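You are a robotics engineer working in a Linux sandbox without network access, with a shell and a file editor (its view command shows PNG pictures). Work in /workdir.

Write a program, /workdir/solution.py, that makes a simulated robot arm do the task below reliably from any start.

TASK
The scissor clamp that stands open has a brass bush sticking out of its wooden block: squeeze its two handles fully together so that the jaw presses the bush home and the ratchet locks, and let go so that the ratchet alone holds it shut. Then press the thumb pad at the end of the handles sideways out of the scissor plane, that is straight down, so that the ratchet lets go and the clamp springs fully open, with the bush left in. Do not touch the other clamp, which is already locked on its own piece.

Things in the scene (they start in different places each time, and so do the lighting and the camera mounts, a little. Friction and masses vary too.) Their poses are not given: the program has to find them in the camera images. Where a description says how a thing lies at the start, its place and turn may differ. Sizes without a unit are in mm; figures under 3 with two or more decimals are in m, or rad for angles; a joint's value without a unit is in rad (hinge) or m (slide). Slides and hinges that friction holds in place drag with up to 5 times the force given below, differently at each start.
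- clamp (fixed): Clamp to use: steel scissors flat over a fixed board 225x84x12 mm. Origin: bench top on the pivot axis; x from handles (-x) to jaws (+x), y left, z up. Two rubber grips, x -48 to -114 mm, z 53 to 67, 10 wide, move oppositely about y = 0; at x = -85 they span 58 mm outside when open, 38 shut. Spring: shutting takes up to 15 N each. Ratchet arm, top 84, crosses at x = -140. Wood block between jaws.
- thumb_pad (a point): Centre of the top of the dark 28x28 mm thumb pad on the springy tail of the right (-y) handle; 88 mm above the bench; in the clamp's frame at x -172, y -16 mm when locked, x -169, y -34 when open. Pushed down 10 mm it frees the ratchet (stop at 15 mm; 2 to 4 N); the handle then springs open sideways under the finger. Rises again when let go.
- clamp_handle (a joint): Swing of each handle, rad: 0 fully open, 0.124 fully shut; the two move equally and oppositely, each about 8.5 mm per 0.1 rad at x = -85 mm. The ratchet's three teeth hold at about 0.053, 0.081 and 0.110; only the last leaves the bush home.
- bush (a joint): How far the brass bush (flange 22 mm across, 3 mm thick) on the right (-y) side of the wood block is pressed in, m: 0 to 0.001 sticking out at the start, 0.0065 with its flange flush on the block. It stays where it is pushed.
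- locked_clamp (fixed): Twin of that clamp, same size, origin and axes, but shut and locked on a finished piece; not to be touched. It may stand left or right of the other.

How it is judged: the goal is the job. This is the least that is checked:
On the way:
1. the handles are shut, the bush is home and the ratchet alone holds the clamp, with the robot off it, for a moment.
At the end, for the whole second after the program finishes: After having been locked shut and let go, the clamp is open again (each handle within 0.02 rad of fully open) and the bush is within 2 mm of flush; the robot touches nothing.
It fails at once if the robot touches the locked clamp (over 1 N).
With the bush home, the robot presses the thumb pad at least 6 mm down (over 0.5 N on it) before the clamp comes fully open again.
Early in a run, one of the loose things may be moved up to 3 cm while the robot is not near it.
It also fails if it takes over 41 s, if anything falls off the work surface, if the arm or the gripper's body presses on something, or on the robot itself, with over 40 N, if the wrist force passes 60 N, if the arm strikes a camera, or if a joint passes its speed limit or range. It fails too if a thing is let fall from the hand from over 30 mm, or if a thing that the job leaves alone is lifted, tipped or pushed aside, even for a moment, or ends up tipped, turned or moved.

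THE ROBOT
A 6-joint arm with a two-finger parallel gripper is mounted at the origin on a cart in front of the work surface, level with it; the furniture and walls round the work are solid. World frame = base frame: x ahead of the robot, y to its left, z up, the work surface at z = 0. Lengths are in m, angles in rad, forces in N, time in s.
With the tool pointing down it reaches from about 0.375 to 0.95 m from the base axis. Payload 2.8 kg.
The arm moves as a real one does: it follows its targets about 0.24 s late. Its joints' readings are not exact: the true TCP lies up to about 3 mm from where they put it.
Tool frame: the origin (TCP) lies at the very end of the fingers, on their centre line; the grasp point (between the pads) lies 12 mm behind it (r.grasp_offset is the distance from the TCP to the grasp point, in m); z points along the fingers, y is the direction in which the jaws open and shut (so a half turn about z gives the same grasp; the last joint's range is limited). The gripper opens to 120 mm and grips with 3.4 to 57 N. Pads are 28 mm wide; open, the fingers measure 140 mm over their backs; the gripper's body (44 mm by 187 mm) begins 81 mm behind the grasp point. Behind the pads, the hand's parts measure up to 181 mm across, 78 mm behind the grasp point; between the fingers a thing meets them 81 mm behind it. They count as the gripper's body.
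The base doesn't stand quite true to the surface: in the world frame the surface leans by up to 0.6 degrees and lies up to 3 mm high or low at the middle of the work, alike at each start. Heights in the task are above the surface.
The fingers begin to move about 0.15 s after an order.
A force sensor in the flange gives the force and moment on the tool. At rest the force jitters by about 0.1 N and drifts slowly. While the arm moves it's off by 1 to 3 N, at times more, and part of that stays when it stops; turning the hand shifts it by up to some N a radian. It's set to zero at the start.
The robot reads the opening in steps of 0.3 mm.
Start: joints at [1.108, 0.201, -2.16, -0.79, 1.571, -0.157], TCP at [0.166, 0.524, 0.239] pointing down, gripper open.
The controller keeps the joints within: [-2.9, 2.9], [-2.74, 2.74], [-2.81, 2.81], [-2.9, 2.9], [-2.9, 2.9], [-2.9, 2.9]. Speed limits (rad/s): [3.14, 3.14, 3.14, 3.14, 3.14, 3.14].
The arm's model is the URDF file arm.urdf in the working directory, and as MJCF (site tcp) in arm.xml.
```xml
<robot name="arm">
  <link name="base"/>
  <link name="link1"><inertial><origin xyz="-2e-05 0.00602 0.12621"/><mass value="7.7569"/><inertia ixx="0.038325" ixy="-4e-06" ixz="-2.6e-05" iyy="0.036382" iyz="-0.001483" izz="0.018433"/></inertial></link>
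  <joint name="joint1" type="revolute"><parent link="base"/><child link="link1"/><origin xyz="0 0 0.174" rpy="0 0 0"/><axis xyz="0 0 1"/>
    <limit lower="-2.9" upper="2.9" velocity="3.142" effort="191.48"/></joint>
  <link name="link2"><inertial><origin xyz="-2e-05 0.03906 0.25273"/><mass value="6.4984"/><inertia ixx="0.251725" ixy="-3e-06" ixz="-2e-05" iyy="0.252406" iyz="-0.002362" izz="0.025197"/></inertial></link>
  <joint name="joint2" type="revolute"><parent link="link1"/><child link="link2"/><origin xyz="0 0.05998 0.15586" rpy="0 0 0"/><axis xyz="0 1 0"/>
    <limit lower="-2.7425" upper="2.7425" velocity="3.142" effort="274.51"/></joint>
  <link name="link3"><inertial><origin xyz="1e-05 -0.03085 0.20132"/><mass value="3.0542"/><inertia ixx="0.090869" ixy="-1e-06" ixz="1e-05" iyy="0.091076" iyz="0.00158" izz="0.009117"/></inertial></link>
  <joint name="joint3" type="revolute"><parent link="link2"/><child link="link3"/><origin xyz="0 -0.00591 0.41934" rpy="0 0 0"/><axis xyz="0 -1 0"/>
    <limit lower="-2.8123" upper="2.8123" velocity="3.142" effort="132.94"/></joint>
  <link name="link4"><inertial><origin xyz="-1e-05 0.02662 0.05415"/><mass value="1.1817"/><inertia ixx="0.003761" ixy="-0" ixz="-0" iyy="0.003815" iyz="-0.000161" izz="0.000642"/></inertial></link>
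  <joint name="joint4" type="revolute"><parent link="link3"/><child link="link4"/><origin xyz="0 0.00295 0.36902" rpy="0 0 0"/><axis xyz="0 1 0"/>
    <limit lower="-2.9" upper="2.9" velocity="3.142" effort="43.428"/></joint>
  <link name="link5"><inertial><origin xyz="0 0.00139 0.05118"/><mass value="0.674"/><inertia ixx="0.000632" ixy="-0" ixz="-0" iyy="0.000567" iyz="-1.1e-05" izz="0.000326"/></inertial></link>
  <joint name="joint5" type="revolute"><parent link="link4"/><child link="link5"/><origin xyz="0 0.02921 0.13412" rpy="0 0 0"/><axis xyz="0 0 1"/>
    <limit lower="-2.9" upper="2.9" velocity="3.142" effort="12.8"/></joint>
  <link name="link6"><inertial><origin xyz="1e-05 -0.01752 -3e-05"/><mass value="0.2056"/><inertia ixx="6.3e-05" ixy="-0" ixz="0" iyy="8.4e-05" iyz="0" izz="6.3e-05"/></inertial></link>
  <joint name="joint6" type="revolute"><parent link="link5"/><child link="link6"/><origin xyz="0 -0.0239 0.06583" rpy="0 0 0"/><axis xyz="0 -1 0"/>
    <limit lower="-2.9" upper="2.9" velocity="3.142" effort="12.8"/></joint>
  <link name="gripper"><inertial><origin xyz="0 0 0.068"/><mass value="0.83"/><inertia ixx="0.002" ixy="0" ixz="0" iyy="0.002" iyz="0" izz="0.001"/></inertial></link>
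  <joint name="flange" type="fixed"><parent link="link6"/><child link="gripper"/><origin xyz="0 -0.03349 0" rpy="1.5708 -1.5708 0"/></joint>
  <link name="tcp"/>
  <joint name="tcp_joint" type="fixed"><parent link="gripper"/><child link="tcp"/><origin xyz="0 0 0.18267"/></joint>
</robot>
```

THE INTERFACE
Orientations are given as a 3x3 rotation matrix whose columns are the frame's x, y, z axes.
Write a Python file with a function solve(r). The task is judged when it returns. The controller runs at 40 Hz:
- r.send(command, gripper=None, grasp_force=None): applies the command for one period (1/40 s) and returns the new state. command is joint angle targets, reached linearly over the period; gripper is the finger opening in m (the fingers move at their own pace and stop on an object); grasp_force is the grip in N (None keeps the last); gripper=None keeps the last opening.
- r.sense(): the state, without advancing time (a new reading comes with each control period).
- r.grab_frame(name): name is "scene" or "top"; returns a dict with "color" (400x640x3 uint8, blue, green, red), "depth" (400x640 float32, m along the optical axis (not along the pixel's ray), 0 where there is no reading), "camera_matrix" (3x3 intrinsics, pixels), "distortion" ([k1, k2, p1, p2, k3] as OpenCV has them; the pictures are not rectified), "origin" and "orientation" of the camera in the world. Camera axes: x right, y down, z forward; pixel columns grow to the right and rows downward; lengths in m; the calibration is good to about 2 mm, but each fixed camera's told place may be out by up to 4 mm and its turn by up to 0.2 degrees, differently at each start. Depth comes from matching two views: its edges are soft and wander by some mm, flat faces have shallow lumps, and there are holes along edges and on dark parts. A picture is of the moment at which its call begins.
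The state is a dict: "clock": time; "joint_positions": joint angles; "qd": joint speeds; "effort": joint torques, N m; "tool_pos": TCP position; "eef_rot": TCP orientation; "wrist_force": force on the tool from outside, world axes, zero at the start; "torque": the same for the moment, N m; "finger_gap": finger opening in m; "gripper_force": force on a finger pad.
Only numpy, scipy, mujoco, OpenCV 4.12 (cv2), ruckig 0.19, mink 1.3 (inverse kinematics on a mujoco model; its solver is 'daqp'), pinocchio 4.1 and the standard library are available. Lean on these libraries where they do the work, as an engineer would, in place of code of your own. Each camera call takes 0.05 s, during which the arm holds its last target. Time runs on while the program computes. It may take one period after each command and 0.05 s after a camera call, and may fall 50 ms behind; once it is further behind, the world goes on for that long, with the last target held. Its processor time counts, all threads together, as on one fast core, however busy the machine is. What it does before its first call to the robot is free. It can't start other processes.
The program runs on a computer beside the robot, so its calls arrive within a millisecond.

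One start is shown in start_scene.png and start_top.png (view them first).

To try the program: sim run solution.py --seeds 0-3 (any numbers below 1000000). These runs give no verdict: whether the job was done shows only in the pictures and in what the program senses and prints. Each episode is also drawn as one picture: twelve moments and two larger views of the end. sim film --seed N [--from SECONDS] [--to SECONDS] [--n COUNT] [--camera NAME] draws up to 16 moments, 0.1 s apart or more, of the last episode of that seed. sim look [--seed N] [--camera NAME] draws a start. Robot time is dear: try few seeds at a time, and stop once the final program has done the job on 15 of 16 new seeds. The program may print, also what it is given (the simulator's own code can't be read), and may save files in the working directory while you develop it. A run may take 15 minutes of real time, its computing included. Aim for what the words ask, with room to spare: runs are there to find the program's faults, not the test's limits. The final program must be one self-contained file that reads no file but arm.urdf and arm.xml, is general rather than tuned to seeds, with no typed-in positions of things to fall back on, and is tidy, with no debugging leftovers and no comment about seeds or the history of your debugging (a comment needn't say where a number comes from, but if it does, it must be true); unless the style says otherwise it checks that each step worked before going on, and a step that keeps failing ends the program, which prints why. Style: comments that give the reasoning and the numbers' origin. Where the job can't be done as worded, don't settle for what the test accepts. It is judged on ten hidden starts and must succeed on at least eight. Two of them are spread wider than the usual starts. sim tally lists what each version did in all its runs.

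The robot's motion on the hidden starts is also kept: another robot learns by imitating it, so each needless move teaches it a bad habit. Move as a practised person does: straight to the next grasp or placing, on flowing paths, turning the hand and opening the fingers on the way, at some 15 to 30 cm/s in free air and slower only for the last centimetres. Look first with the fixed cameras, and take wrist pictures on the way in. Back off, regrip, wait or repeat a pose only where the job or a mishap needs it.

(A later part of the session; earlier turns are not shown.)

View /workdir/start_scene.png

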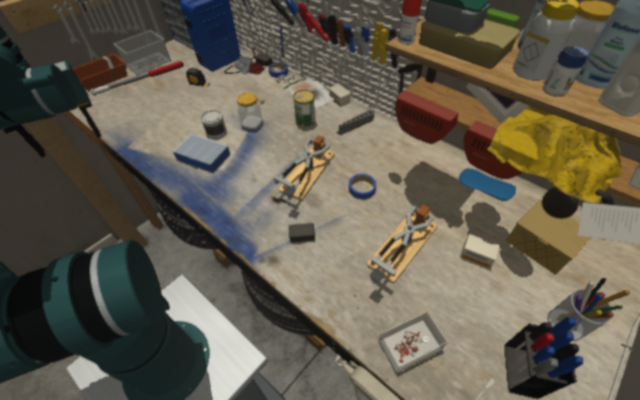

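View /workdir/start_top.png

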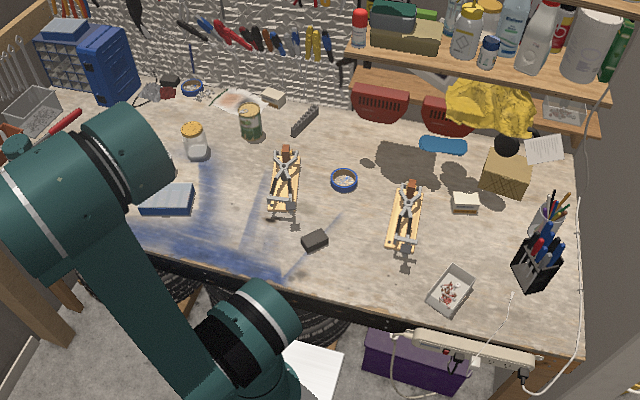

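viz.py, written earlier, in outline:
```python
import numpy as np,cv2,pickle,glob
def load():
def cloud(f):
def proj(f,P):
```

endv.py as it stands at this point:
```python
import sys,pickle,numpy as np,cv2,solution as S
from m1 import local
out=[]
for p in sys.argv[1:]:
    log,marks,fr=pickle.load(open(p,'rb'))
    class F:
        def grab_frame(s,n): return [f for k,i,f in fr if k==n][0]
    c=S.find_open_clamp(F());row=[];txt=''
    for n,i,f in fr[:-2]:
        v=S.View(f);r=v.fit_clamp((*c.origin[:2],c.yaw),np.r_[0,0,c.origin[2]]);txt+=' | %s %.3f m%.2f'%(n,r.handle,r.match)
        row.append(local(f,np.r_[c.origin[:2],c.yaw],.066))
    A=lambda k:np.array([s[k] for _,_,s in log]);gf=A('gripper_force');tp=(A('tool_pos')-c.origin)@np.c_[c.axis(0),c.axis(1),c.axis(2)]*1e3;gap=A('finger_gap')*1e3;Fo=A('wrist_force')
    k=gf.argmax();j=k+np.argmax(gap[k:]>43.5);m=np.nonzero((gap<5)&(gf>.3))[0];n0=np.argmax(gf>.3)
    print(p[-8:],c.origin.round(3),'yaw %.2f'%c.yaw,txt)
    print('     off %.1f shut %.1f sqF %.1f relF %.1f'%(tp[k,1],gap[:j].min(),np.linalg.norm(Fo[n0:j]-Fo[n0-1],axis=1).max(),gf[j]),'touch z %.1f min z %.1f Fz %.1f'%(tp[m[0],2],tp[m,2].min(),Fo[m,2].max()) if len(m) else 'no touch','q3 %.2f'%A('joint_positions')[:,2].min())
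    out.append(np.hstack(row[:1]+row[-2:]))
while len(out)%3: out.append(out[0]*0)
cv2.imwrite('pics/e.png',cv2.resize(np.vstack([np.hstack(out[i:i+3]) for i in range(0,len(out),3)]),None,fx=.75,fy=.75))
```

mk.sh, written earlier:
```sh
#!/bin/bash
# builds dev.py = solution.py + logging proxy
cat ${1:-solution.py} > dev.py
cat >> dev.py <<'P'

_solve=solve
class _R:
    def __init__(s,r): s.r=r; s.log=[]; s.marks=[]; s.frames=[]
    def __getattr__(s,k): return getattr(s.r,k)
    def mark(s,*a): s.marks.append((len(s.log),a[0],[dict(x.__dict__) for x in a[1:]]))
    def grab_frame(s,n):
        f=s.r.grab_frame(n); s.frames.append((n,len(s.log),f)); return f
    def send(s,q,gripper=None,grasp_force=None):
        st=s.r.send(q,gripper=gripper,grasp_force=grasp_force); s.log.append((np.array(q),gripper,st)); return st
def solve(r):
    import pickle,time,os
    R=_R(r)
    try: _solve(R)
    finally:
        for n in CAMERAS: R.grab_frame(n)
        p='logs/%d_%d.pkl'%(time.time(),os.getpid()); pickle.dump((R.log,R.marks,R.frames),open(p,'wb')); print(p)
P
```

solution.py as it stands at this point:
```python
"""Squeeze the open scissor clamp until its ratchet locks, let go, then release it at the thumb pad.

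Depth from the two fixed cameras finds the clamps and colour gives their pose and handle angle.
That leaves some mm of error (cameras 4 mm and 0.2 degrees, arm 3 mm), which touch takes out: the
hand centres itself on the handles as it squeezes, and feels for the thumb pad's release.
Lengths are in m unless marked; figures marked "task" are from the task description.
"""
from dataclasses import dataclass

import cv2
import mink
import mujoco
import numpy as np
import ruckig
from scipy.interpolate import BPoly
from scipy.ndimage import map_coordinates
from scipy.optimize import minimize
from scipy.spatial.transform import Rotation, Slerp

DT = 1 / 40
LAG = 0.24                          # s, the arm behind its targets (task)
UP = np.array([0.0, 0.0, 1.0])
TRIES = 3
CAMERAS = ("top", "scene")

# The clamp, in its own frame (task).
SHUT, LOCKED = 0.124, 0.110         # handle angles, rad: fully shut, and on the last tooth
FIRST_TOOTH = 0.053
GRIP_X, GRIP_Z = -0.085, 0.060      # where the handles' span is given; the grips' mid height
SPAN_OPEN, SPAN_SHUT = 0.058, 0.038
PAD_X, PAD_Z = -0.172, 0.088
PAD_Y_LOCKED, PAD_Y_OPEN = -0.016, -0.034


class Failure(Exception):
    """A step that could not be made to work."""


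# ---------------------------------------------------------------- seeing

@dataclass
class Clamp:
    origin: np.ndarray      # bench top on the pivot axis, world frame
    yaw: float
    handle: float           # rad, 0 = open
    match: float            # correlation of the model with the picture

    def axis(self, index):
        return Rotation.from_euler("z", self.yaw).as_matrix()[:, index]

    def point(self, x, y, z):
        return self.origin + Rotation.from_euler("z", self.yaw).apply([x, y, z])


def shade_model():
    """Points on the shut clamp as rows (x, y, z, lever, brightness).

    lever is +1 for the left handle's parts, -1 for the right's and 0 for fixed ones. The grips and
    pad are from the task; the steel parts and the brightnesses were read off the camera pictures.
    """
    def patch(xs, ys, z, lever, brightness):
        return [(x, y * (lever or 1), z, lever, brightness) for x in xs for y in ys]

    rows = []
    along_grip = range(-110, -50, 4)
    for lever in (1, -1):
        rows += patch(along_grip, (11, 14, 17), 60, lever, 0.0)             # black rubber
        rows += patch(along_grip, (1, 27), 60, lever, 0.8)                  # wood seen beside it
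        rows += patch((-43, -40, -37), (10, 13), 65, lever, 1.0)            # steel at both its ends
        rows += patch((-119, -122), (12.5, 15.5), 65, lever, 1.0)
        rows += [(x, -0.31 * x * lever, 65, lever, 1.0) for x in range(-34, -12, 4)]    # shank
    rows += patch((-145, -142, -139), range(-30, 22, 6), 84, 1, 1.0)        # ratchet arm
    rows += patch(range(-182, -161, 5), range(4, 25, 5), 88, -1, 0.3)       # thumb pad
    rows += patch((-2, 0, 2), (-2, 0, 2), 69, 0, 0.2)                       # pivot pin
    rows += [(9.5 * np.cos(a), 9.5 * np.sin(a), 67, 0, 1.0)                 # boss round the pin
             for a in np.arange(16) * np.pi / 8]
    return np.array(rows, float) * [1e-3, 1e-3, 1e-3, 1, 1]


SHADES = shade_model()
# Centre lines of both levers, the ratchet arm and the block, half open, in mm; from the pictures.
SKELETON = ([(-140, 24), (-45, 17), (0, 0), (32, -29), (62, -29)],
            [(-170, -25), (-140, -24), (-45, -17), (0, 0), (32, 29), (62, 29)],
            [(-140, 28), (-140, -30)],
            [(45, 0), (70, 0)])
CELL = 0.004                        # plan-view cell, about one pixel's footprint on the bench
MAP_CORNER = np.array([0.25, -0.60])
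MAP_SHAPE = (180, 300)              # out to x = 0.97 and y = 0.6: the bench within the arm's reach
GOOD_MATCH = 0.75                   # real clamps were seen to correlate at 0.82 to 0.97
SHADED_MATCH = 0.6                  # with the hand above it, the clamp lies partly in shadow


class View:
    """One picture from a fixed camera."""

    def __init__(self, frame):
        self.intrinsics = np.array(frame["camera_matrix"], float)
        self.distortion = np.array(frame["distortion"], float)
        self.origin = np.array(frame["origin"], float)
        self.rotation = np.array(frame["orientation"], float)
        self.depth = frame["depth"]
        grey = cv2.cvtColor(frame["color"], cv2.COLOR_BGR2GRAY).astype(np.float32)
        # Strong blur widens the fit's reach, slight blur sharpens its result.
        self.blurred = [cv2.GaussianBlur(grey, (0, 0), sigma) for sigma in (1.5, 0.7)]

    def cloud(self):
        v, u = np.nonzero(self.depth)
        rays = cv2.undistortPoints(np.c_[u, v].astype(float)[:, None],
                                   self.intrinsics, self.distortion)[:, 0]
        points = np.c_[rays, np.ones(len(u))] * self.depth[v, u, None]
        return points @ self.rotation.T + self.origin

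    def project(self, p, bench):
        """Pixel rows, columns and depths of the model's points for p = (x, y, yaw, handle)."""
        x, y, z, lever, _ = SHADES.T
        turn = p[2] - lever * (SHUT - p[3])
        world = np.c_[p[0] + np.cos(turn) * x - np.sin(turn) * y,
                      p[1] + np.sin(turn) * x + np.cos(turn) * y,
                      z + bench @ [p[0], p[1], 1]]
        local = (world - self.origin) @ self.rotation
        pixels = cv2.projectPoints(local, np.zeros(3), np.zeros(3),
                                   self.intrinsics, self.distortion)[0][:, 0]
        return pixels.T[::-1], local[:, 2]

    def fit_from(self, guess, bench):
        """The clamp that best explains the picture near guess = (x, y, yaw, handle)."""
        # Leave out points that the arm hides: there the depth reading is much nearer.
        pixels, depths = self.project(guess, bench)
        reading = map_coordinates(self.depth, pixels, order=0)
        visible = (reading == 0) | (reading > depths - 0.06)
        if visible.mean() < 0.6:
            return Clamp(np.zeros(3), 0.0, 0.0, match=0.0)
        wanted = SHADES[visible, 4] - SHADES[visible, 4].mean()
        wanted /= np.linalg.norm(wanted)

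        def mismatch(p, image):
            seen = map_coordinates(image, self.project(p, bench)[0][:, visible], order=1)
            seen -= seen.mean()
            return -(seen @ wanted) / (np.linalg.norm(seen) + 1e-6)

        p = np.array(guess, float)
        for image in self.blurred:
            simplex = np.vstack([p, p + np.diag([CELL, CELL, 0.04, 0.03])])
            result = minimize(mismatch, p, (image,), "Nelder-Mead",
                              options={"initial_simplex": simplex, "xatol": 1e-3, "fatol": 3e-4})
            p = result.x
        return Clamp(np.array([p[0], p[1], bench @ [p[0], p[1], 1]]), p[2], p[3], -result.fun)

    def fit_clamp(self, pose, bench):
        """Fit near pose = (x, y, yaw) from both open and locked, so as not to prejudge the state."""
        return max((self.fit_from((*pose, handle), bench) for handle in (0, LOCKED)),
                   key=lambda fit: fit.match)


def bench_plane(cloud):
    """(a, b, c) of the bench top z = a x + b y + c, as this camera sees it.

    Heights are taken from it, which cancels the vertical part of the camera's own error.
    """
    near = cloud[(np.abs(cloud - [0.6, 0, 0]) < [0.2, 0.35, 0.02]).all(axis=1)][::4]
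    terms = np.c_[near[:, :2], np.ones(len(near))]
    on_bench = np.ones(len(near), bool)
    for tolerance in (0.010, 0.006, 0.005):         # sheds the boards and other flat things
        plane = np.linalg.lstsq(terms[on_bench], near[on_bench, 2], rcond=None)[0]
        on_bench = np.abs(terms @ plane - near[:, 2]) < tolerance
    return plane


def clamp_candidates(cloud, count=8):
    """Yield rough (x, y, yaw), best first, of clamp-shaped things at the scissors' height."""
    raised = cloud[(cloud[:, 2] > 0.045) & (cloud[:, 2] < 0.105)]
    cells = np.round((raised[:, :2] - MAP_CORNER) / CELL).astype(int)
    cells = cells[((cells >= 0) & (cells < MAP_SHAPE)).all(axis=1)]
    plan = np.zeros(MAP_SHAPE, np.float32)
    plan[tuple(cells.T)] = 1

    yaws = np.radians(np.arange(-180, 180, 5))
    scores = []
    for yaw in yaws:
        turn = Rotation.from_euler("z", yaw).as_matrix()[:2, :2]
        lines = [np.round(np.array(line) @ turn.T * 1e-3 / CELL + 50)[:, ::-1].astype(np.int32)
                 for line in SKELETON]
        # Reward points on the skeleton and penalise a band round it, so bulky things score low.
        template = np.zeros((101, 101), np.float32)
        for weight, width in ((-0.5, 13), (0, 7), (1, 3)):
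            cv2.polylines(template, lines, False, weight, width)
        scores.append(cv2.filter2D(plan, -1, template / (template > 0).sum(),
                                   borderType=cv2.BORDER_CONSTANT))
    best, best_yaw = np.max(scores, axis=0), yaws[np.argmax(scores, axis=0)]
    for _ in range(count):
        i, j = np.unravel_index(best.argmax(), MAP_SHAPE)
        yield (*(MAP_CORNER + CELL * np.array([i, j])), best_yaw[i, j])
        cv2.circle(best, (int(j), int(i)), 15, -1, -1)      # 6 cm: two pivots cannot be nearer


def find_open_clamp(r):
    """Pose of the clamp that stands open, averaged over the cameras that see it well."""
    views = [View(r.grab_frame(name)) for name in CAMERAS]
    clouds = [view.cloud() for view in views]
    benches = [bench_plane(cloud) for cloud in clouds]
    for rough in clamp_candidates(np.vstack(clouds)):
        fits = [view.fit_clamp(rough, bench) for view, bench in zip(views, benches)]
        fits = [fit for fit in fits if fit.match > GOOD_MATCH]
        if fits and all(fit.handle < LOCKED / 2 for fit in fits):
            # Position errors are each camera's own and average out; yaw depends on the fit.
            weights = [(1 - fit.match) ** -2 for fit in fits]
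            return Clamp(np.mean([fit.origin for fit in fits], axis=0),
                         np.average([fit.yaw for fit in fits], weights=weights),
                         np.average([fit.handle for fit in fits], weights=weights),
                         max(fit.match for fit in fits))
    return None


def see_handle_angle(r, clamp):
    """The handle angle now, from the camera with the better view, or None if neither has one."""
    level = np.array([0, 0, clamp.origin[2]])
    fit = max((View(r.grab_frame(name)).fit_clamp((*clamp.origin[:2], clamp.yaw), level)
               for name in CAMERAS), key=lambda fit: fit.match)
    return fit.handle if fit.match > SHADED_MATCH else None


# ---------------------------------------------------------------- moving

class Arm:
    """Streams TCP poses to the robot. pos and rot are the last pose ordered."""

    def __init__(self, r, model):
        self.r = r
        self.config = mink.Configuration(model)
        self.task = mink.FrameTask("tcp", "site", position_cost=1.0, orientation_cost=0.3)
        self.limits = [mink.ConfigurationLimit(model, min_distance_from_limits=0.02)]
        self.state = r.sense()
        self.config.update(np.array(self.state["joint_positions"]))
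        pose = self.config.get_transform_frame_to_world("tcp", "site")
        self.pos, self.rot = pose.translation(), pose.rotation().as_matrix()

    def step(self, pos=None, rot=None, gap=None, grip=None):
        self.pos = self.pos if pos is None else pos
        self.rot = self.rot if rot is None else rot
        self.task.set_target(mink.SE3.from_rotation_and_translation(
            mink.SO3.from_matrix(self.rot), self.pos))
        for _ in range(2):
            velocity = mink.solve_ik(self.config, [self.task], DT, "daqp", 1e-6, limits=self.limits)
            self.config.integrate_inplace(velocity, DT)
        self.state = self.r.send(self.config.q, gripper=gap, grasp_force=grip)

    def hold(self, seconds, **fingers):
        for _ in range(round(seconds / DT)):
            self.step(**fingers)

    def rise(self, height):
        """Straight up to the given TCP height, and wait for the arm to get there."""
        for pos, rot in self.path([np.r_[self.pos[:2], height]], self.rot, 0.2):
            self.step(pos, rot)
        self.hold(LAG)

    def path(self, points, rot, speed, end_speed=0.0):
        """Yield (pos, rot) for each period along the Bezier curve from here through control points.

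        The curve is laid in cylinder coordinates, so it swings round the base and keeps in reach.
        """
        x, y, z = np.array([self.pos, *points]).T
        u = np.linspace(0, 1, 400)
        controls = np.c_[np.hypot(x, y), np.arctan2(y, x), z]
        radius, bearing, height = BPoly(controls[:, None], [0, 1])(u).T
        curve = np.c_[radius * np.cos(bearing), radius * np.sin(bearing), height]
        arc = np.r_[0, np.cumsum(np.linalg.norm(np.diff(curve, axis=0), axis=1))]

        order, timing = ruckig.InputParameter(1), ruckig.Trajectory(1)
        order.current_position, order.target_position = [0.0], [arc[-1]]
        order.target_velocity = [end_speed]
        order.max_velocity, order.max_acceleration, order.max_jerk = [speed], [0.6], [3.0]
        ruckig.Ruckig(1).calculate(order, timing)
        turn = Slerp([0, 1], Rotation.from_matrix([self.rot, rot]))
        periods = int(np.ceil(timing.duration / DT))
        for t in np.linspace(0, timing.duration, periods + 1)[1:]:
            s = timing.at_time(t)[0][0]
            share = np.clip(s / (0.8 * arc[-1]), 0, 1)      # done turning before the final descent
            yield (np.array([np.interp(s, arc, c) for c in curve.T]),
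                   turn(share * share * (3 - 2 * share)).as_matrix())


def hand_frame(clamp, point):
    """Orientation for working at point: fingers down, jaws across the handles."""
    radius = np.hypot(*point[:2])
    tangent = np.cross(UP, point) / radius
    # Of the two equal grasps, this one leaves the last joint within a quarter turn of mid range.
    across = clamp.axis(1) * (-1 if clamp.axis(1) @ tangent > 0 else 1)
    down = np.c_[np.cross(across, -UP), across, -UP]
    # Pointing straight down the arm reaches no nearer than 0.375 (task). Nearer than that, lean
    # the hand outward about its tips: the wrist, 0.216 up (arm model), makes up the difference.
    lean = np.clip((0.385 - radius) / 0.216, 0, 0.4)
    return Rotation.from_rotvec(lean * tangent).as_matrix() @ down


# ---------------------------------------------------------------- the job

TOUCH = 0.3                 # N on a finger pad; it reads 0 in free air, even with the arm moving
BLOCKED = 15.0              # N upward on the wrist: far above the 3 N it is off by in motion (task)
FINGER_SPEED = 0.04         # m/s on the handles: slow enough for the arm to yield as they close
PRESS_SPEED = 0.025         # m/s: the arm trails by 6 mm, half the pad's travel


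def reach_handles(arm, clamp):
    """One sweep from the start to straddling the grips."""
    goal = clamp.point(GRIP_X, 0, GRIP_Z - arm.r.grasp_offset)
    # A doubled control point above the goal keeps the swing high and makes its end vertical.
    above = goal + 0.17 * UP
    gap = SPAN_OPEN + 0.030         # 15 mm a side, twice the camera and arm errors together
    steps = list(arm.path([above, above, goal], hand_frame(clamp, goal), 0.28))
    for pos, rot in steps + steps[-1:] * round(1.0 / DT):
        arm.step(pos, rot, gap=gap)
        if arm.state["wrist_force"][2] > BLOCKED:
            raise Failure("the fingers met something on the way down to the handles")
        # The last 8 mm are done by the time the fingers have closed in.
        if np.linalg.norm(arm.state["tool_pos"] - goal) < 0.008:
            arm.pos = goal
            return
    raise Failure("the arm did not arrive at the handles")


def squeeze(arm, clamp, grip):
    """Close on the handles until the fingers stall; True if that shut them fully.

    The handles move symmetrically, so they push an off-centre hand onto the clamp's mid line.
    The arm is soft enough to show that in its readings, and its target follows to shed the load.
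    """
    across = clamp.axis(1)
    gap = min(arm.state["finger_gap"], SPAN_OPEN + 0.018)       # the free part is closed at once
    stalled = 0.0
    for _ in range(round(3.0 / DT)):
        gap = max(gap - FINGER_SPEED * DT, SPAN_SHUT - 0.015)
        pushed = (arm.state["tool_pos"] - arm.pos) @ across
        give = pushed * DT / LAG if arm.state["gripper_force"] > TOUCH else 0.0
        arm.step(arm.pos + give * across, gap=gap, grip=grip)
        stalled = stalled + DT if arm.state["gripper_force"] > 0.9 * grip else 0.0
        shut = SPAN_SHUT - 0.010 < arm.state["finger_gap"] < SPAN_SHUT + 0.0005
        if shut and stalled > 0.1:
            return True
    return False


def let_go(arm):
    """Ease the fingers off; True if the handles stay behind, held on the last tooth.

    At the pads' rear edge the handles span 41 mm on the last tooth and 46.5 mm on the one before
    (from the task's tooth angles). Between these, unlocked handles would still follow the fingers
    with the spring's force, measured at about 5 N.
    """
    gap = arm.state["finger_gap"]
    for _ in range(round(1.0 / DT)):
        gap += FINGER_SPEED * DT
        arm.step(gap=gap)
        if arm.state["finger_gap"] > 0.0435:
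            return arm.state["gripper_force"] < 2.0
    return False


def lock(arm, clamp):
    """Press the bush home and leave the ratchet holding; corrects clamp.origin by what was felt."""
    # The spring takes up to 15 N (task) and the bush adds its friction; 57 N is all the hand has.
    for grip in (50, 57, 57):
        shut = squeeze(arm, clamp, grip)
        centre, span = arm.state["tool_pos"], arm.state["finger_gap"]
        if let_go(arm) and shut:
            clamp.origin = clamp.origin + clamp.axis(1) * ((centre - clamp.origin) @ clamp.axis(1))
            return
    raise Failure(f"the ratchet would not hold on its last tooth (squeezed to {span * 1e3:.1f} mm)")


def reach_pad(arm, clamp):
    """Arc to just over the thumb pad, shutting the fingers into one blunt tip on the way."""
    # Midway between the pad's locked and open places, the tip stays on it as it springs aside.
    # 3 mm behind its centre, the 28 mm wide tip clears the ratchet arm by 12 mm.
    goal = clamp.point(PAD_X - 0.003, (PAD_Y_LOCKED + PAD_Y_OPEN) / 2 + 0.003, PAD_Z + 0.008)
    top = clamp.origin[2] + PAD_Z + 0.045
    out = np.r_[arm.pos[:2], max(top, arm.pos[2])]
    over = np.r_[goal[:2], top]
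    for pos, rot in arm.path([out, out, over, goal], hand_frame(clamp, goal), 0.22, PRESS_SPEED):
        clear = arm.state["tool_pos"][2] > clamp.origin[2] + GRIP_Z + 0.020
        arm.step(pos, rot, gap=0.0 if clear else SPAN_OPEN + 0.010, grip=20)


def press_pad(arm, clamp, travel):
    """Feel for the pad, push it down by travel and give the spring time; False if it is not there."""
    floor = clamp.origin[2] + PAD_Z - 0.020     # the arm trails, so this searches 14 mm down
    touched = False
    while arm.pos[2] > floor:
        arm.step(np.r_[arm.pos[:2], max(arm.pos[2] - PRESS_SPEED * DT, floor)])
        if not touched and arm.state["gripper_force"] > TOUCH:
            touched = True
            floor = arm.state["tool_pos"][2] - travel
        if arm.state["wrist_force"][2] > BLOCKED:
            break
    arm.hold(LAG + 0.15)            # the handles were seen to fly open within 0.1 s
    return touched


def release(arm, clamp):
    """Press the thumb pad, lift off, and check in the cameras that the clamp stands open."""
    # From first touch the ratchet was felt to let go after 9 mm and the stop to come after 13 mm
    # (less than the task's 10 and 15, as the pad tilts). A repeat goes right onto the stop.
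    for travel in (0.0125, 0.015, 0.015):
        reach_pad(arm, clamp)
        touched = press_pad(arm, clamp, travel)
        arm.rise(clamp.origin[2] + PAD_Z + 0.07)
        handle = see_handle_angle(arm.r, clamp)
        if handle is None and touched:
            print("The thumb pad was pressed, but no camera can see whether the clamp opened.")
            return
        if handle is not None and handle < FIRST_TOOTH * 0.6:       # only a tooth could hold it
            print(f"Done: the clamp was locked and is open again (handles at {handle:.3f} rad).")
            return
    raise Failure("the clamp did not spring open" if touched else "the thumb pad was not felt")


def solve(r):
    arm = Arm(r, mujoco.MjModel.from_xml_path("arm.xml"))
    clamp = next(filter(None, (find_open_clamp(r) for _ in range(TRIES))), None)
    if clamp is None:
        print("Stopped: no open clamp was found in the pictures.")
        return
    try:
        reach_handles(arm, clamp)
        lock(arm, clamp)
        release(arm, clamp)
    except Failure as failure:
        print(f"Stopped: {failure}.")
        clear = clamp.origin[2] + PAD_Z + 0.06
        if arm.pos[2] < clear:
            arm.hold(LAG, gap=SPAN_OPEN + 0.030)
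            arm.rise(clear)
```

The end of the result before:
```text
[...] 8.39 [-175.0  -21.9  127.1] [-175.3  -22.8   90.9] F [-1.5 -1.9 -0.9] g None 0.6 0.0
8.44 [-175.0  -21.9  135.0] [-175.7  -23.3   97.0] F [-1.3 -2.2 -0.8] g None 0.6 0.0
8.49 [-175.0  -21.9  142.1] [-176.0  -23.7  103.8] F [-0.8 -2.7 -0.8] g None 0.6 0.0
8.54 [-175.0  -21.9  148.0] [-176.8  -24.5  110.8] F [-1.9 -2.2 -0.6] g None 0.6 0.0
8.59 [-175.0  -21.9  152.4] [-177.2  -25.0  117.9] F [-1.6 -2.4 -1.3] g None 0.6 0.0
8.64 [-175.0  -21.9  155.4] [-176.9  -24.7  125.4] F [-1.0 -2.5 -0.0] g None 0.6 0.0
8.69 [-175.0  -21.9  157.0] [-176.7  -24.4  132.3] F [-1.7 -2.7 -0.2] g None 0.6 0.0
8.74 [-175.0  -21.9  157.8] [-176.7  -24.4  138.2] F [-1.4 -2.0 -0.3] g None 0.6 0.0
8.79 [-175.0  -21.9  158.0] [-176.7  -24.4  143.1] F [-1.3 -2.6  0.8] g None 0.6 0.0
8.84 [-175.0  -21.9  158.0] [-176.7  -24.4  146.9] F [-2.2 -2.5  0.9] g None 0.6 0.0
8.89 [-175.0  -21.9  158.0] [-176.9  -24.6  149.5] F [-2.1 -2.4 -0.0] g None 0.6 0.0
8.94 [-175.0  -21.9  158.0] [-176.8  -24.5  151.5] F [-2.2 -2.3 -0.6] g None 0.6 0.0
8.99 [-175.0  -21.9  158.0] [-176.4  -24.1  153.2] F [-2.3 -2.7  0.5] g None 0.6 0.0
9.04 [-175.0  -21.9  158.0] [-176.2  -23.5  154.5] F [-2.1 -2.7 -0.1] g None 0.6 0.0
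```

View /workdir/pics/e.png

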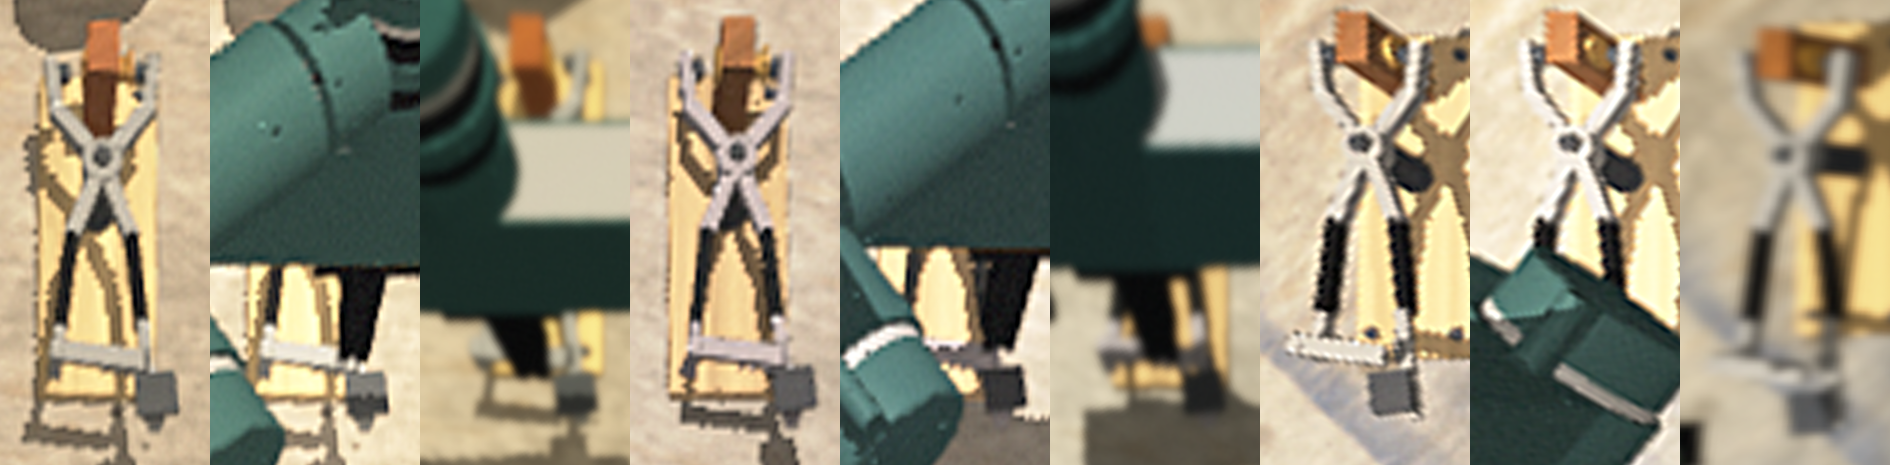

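```bash
cd /workdir; cat > edit.py <<'E'
s=open('solution.py').read()
a=s.index('    def rise(');b=s.index('    def path(')
s=s[:a]+s[b:]
s=s.replace('''    arm.hold(LAG + 0.15)            # the handles were seen to fly open within 0.1 s
    return touched
''','''    arm.hold(0.25)                  # the handles' flying open was felt to take about 0.1 s
    return touched


def withdraw(arm, clamp):
    """Lift off and swing left in one arc: both cameras look from the right, past the hand."""
    lifted = np.r_[arm.pos[:2], clamp.origin[2] + PAD_Z + 0.07]
    swing = Rotation.from_euler("z", 0.35)      # about 15 cm; the hand's body is 19 cm wide
    for pos, rot in arm.path([lifted, lifted, swing.apply(lifted)],
                             swing.as_matrix() @ arm.rot, 0.25):
        arm.step(pos, rot)
    arm.hold(LAG)
''')
s=s.replace("        arm.rise(clamp.origin[2] + PAD_Z + 0.07)\n","        withdraw(arm, clamp)\n")
s=s.replace('''        clear = clamp.origin[2] + PAD_Z + 0.06
        if arm.pos[2] < clear:
            arm.hold(LAG, gap=SPAN_OPEN + 0.030)
            arm.rise(clear)
''','''        if arm.pos[2] < clamp.origin[2] + PAD_Z + 0.05:         # still down at the clamp
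            arm.hold(LAG, gap=SPAN_OPEN + 0.030)
            withdraw(arm, clamp)
''')
open('solution.py','w').write(s)
E
python edit.py; ./mk.sh; rm logs/*
cat > fp.py <<'E'
from viz import *; import solution as S
for k,d in sorted(load().items()):
    V=[S.View(d[n][0]) for n in S.CAMERAS];C=[v.cloud() for v in V];B=[S.bench_plane(c) for c in C]
    print(k,' '.join('(%.2f,%.2f|'%r[:2]+' '.join('%.2f/%.2f'%(f.match,f.handle) for f in [v.fit_clamp(r,b) for v,b in zip(V,B)])+')' for r in S.clamp_candidates(np.vstack(C))))
E
python fp.py;  sim run dev.py --seeds 4-7 | grep -v logs; python endv.py logs/*
```

View /workdir/pics/e.png

```text
0 (0.62,0.18|0.95/-0.00 0.95/-0.00) (0.65,-0.04|0.95/0.12 0.82/0.12) (0.55,0.21|0.41/0.30 0.60/0.26) (0.79,-0.42|0.42/-0.01 0.42/-0.00) (0.81,-0.50|0.42/-0.01 0.38/-0.19) (0.59,-0.09|0.57/0.16 0.49/0.14) (0.77,-0.58|0.43/-0.05 0.43/-0.17) (0.83,-0.58|0.39/-0.18 0.37/-0.26)
1 (0.53,-0.18|0.91/0.00 0.90/0.01) (0.53,0.27|0.91/0.11 0.94/0.11) (0.45,0.24|0.59/0.14 0.60/-0.25) (0.45,-0.20|0.47/0.06 0.40/-0.04) (0.79,-0.42|0.44/0.03 0.42/0.11) (0.81,-0.51|0.56/0.32 0.50/0.26) (0.61,0.48|0.79/0.29 0.52/0.01) (0.83,-0.58|0.44/-0.05 0.38/-0.24)
2 (0.56,0.06|0.97/0.00 0.96/-0.01) (0.63,-0.16|0.94/0.11 0.93/0.11) (0.49,0.11|0.73/0.01 0.44/0.15) (0.55,-0.15|0.65/-0.45 0.66/-0.38) (0.79,-0.42|0.68/0.39 0.18/-0.04) (0.86,-0.44|0.65/0.34 0.61/0.34) (0.80,-0.50|0.68/0.39 0.62/0.31) (0.77,-0.57|0.42/-0.09 0.36/-0.02)
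3 (0.57,-0.12|0.91/0.01 0.89/0.00) (0.55,0.26|0.92/0.12 0.94/0.10) (0.47,0.26|0.70/0.29 0.61/-0.06) (0.79,-0.42|0.41/0.11 0.39/-0.40) (0.80,-0.50|0.68/0.32 0.71/0.33) (0.77,-0.57|0.46/-0.13 0.49/0.10) (0.84,-0.58|0.43/-0.05 0.38/-0.26) (0.86,-0.45|0.61/0.34 0.61/0.36)
4 (0.60,0.25|0.93/0.01 0.93/0.01) (0.57,-0.21|0.95/0.11 0.94/0.11) (0.79,-0.42|0.48/0.08 0.45/0.11) (0.50,-0.19|0.49/-0.04 0.70/0.30) (0.77,-0.58|0.52/-0.60 0.46/0.09) (0.81,-0.50|0.66/-0.91 0.11/-0.14) (0.61,0.51|0.69/0.28 0.61/-0.02) (0.86,-0.44|0.64/0.41 0.52/0.28)
5 (0.55,-0.23|0.95/0.01 0.94/0.01) (0.54,0.21|0.96/0.12 0.96/0.12) (0.79,-0.42|0.47/0.08 0.64/0.31) (0.77,-0.58|0.50/-0.45 0.46/-0.03) (0.81,-0.50|0.41/0.00 0.42/-0.30) (0.47,0.23|0.59/0.12 0.55/-0.00) (0.83,-0.59|0.46/0.08 0.46/-0.03) (0.47,-0.23|0.54/0.13 0.42/0.10)
6 (0.63,-0.09|0.95/0.11 0.94/0.11) (0.59,0.28|0.96/0.00 0.94/0.00) (0.55,-0.07|0.32/-0.07 0.56/0.12) (0.71,-0.46|0.64/0.29 0.67/0.31) (0.80,-0.51|0.51/0.27 0.46/0.26) (0.79,-0.42|0.47/0.09 0.45/0.11) (0.77,-0.58|0.47/-0.01 0.45/-0.03) (0.85,-0.44|0.56/0.34 0.30/0.05)
7 (0.62,-0.23|0.94/0.00 0.93/0.00) (0.55,0.32|0.93/0.11 0.95/0.12) (0.77,-0.42|0.67/0.28 0.64/0.31) (0.81,-0.50|0.57/0.32 0.70/0.27) (0.54,-0.20|0.41/-0.02 0.49/-0.02) (0.86,-0.45|0.58/0.34 0.28/0.05) (0.77,-0.58|0.44/-0.04 0.44/-0.04) (0.48,0.32|0.54/-0.22 0.57/-0.15)
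seed 4: ran (10.51 s, 0.36 s of it while the program computed)
  peaks (forces smoothed over 0.04 s; joint_speed as a share of its limit): {'wrist_N': 14.4, 'joint_speed': 0.23}
  printed:
    Done: the clamp was locked and is open again (handles at 0.007 rad).
seed 5: ran (12.15 s, 0.4 s of it while the program computed)
  peaks (forces smoothed over 0.04 s; joint_speed as a share of its limit): {'wrist_N': 12.66, 'joint_speed': 0.25}
  printed:
    Done: the clamp was locked and is open again (handles at 0.013 rad).
seed 6: ran (10.77 s, 0.45 s of it while the program computed)
  peaks (forces smoothed over 0.04 s; joint_speed as a share of its limit): {'wrist_N': 13.24, 'joint_speed': 0.22}
  printed:
    Done: the clamp was locked and is open again (handles at 0.005 rad).
seed 7: ran (12.13 s, 0.36 s of it while the program computed)
  peaks (forces smoothed over 0.04 s; joint_speed as a share of its limit): {'wrist_N': 11.87, 'joint_speed': 0.21}
  printed:
    Done: the clamp was locked and is open again (handles at 0.002 rad).
seed 4 drawn, picture: /workdir/pics/film_16_4.png
seed 5 drawn, picture: /workdir/pics/film_16_5.png
seed 6 drawn, picture: /workdir/pics/film_16_6.png
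seed 7 drawn, picture: /workdir/pics/film_16_7.png
4 run
1410.pkl [ 0.545 -0.23  -0.002] yaw 0.03  | top 0.008 m0.95 | scene 0.012 m0.94 | top 0.008 m0.94 | scene 0.014 m0.95
     off -0.1 shut 35.3 sqF 13.9 relF 0.0 touch z 92.1 min z 80.3 Fz 6.3 q3 -2.53
1411.pkl [0.59  0.272 0.002] yaw 0.01  | top 0.005 m0.96 | scene 0.000 m0.94 | top 0.005 m0.96 | scene -0.000 m0.94
     off 1.0 shut 35.3 sqF 14.3 relF 0.1 touch z 86.5 min z 74.4 Fz 7.6 q3 -2.44
1412.pkl [ 0.597  0.246 -0.004] yaw 0.12  | top 0.009 m0.93 | scene 0.006 m0.93 | top 0.008 m0.94 | scene 0.006 m0.93
     off -0.2 shut 35.3 sqF 17.1 relF 0.0 touch z 92.8 min z 80.5 Fz 5.9 q3 -2.47
1413.pkl [ 0.615 -0.227 -0.001] yaw -0.31  | top 0.002 m0.94 | scene 0.003 m0.93 | top 0.001 m0.95 | scene 0.004 m0.93
     off -1.3 shut 35.3 sqF 12.5 relF 0.0 touch z 90.6 min z 78.5 Fz 7.0 q3 -2.44
```

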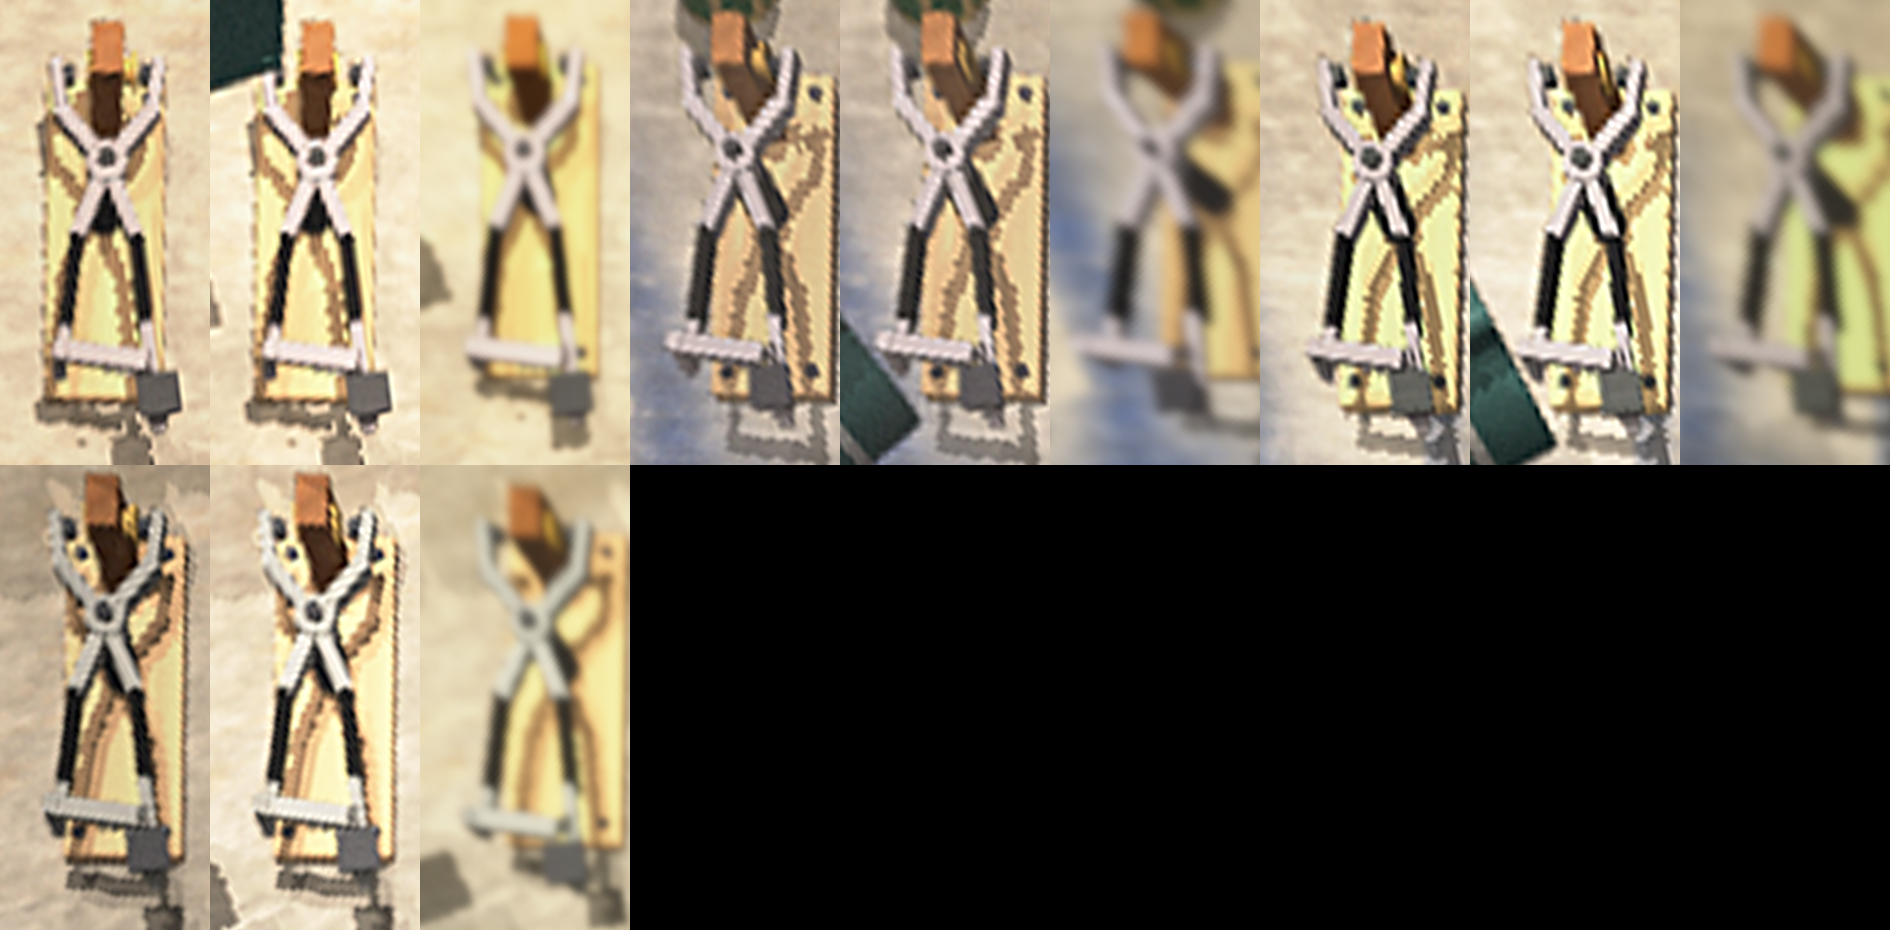

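```bash
cd /workdir; cat > edit.py <<'E'
s=open('solution.py').read()
a=s.index('GOOD_MATCH = ');b=s.index('\n\nclass View')
s=s[:a]+'''# Measured correlations: about 0.9 or more on a real clamp, up to about 0.73 for a wrong pose that
# has a possible handle angle.
SURE_MATCH, FAIR_MATCH = 0.87, 0.75
'''+s[b:]
a=s.index('    for rough in clamp_candidates');b=s.index('def see_handle_angle')
s=s[:a]+'''    found = []
    for rough in clamp_candidates(np.vstack(clouds)):
        fits = [view.fit_clamp(rough, bench) for view, bench in zip(views, benches)]
        best = max(fits, key=lambda fit: fit.match)
        if best.match < FAIR_MATCH or abs(best.handle) > LOCKED / 2:
            continue
        fits = [fit for fit in fits if fit.match >= FAIR_MATCH and abs(fit.handle) <= LOCKED / 2]
        # Position errors are each camera's own and average out; yaw depends on the fit's quality.
        weights = [(1 - fit.match) ** -2 for fit in fits]
        found.append(Clamp(np.mean([fit.origin for fit in fits], axis=0),
                           np.average([fit.yaw for fit in fits], weights=weights),
                           best.handle, best.match))
        if best.match > SURE_MATCH:
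            break
    return max(found, key=lambda clamp: clamp.match, default=None)


'''+s[b:]
s=s.replace('SHADED_MATCH','FAIR_MATCH')
s=s.replace('''        if handle is not None and handle < FIRST_TOOTH * 0.6:       # only a tooth could hold it
''','''        # The fit is good to about 0.015 rad, and only a tooth can hold the clamp part shut.
        if handle is not None and handle < 0.6 * FIRST_TOOTH:
''')
open('solution.py','w').write(s)
E
python edit.py; rm logs/*
sed 's/^    try:$/    clamp.origin=clamp.point(0.006,0.008,-0.002)\n    try:/' solution.py > t1.py; ./mk.sh t1.py; sim run dev.py --seeds 8-8| grep -v logs
sed 's/^    try:$/    clamp.origin=clamp.point(-0.007,-0.008,0.003)\n    try:/; s/for travel in (0.0125/for travel in (0.004/; s/for grip in (50/for grip in (8/' solution.py > t1.py; ./mk.sh t1.py; sim run dev.py --seeds 9-9| grep -v logs
sed 's/0.385 - radius/0.47 - radius/' solution.py > t1.py; ./mk.sh t1.py; sim run dev.py --seeds 1-1| grep -v logs;  python endv.py logs/*
python - <<'E'
import numpy as np,mujoco,solution as S
class R:
    grasp_offset=.012
    def sense(s): return {'joint_positions':[1.108,0.201,-2.16,-0.79,1.571,-0.157]}
    def send(s,q,**k): s.Q.append(q.copy())
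for x,y,yaw in[(.5,0,0),(.48,.05,.2),(.5,-.35,-1),(.55,-.3,1),(.55,.35,1),(.55,.35,-1),(.72,-.3,0)]:
    r=R();r.Q=[];a=S.Arm(r,mujoco.MjModel.from_xml_path('arm.xml'));c=S.Clamp(np.array([x,y,0]),yaw,0,1);e=0
    for g in (c.point(-.085,0,.048),c.point(-.175,-.022,.073)):
        for p,q in a.path([g+.17*S.UP]*2+[g],S.hand_frame(c,g),.28):
            a.step(p,q);e=max(e,np.linalg.norm(a.config.get_transform_frame_to_world('tcp','site').translation()-p))
    Q=np.array(r.Q);print(x,y,yaw,'r %.3f err %.4f'%(np.hypot(*g[:2]),e),abs(Q).max(0).round(2),(abs(np.diff(Q,axis=0)).max()*40).round(2))
E
```

View /workdir/pics/e.png

```text
seed 8: ran (10.65 s, 0.3 s of it while the program computed)
  peaks (forces smoothed over 0.04 s; joint_speed as a share of its limit): {'wrist_N': 26.72, 'joint_speed': 0.24}
  printed:
    Done: the clamp was locked and is open again (handles at 0.004 rad).
seed 8 drawn, picture: /workdir/pics/film_17_8.png
1 run
seed 9: ran (20.38 s, 1.48 s of it while the program computed)
  peaks (forces smoothed over 0.04 s; joint_speed as a share of its limit): {'wrist_N': 22.2, 'joint_speed': 0.23}
  printed:
    Done: the clamp was locked and is open again (handles at 0.015 rad).
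seed 9 drawn, picture: /workdir/pics/film_18_9.png
1 run
seed 1: ran (11.82 s, 0.42 s of it while the program computed)
  peaks (forces smoothed over 0.04 s; joint_speed as a share of its limit): {'wrist_N': 12.26, 'joint_speed': 0.44}
  printed:
    Done: the clamp was locked and is open again (handles at 0.005 rad).
seed 1 drawn, picture: /workdir/pics/film_19_1.png
1 run
1513.pkl [ 0.596  0.115 -0.003] yaw -0.10  | top 0.004 m0.96 | scene 0.006 m0.96 | top 0.004 m0.96 | scene 0.005 m0.96
     off -1.7 shut 35.6 sqF 28.9 relF 0.0 touch z 92.5 min z 80.3 Fz 7.5 q3 -2.56
1537.pkl [ 0.59  -0.182  0.002] yaw 0.16  | top 0.015 m0.85 | scene 0.014 m0.78 | top 0.118 m0.86 | scene 0.119 m0.83 | top 0.014 m0.86 | scene 0.015 m0.80
     off -2.5 shut 35.0 sqF 22.6 relF 0.0 touch z 88.2 min z 72.9 Fz 17.9 q3 -2.46
1561.pkl [ 0.522 -0.184 -0.002] yaw 0.14  | top 0.005 m0.91 | scene 0.014 m0.90 | top 0.006 m0.93 | scene 0.016 m0.91
     off -2.5 shut 35.3 sqF 12.6 relF 0.0 touch z 94.5 min z 82.8 Fz 6.0 q3 -2.44
0.5 0 0 r 0.326 err 0.0000 [1.11 0.7  2.67 1.74 1.57 0.28] 2.28
0.48 0.05 0.2 r 0.313 err 0.0000 [1.11 0.71 2.7  1.81 1.57 0.43] 2.59
0.5 -0.35 -1 r 0.442 err 0.0000 [1.11 0.69 2.55 1.55 1.57 0.61] 1.27
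0.55 -0.3 1 r 0.660 err 0.1850 [1.11 1.48 2.16 2.88 1.59 2.88] 83.05
0.55 0.35 1 r 0.511 err 0.0000 [1.11 0.72 2.36 1.39 1.57 0.79] 1.01
0.55 0.35 -1 r 0.653 err 0.0000 [1.11 0.79 2.16 1.14 1.57 1.58] 1.37
0.72 -0.3 0 r 0.633 err 0.0000 [1.11 0.84 2.16 1.14 1.57 0.67] 0.78
```

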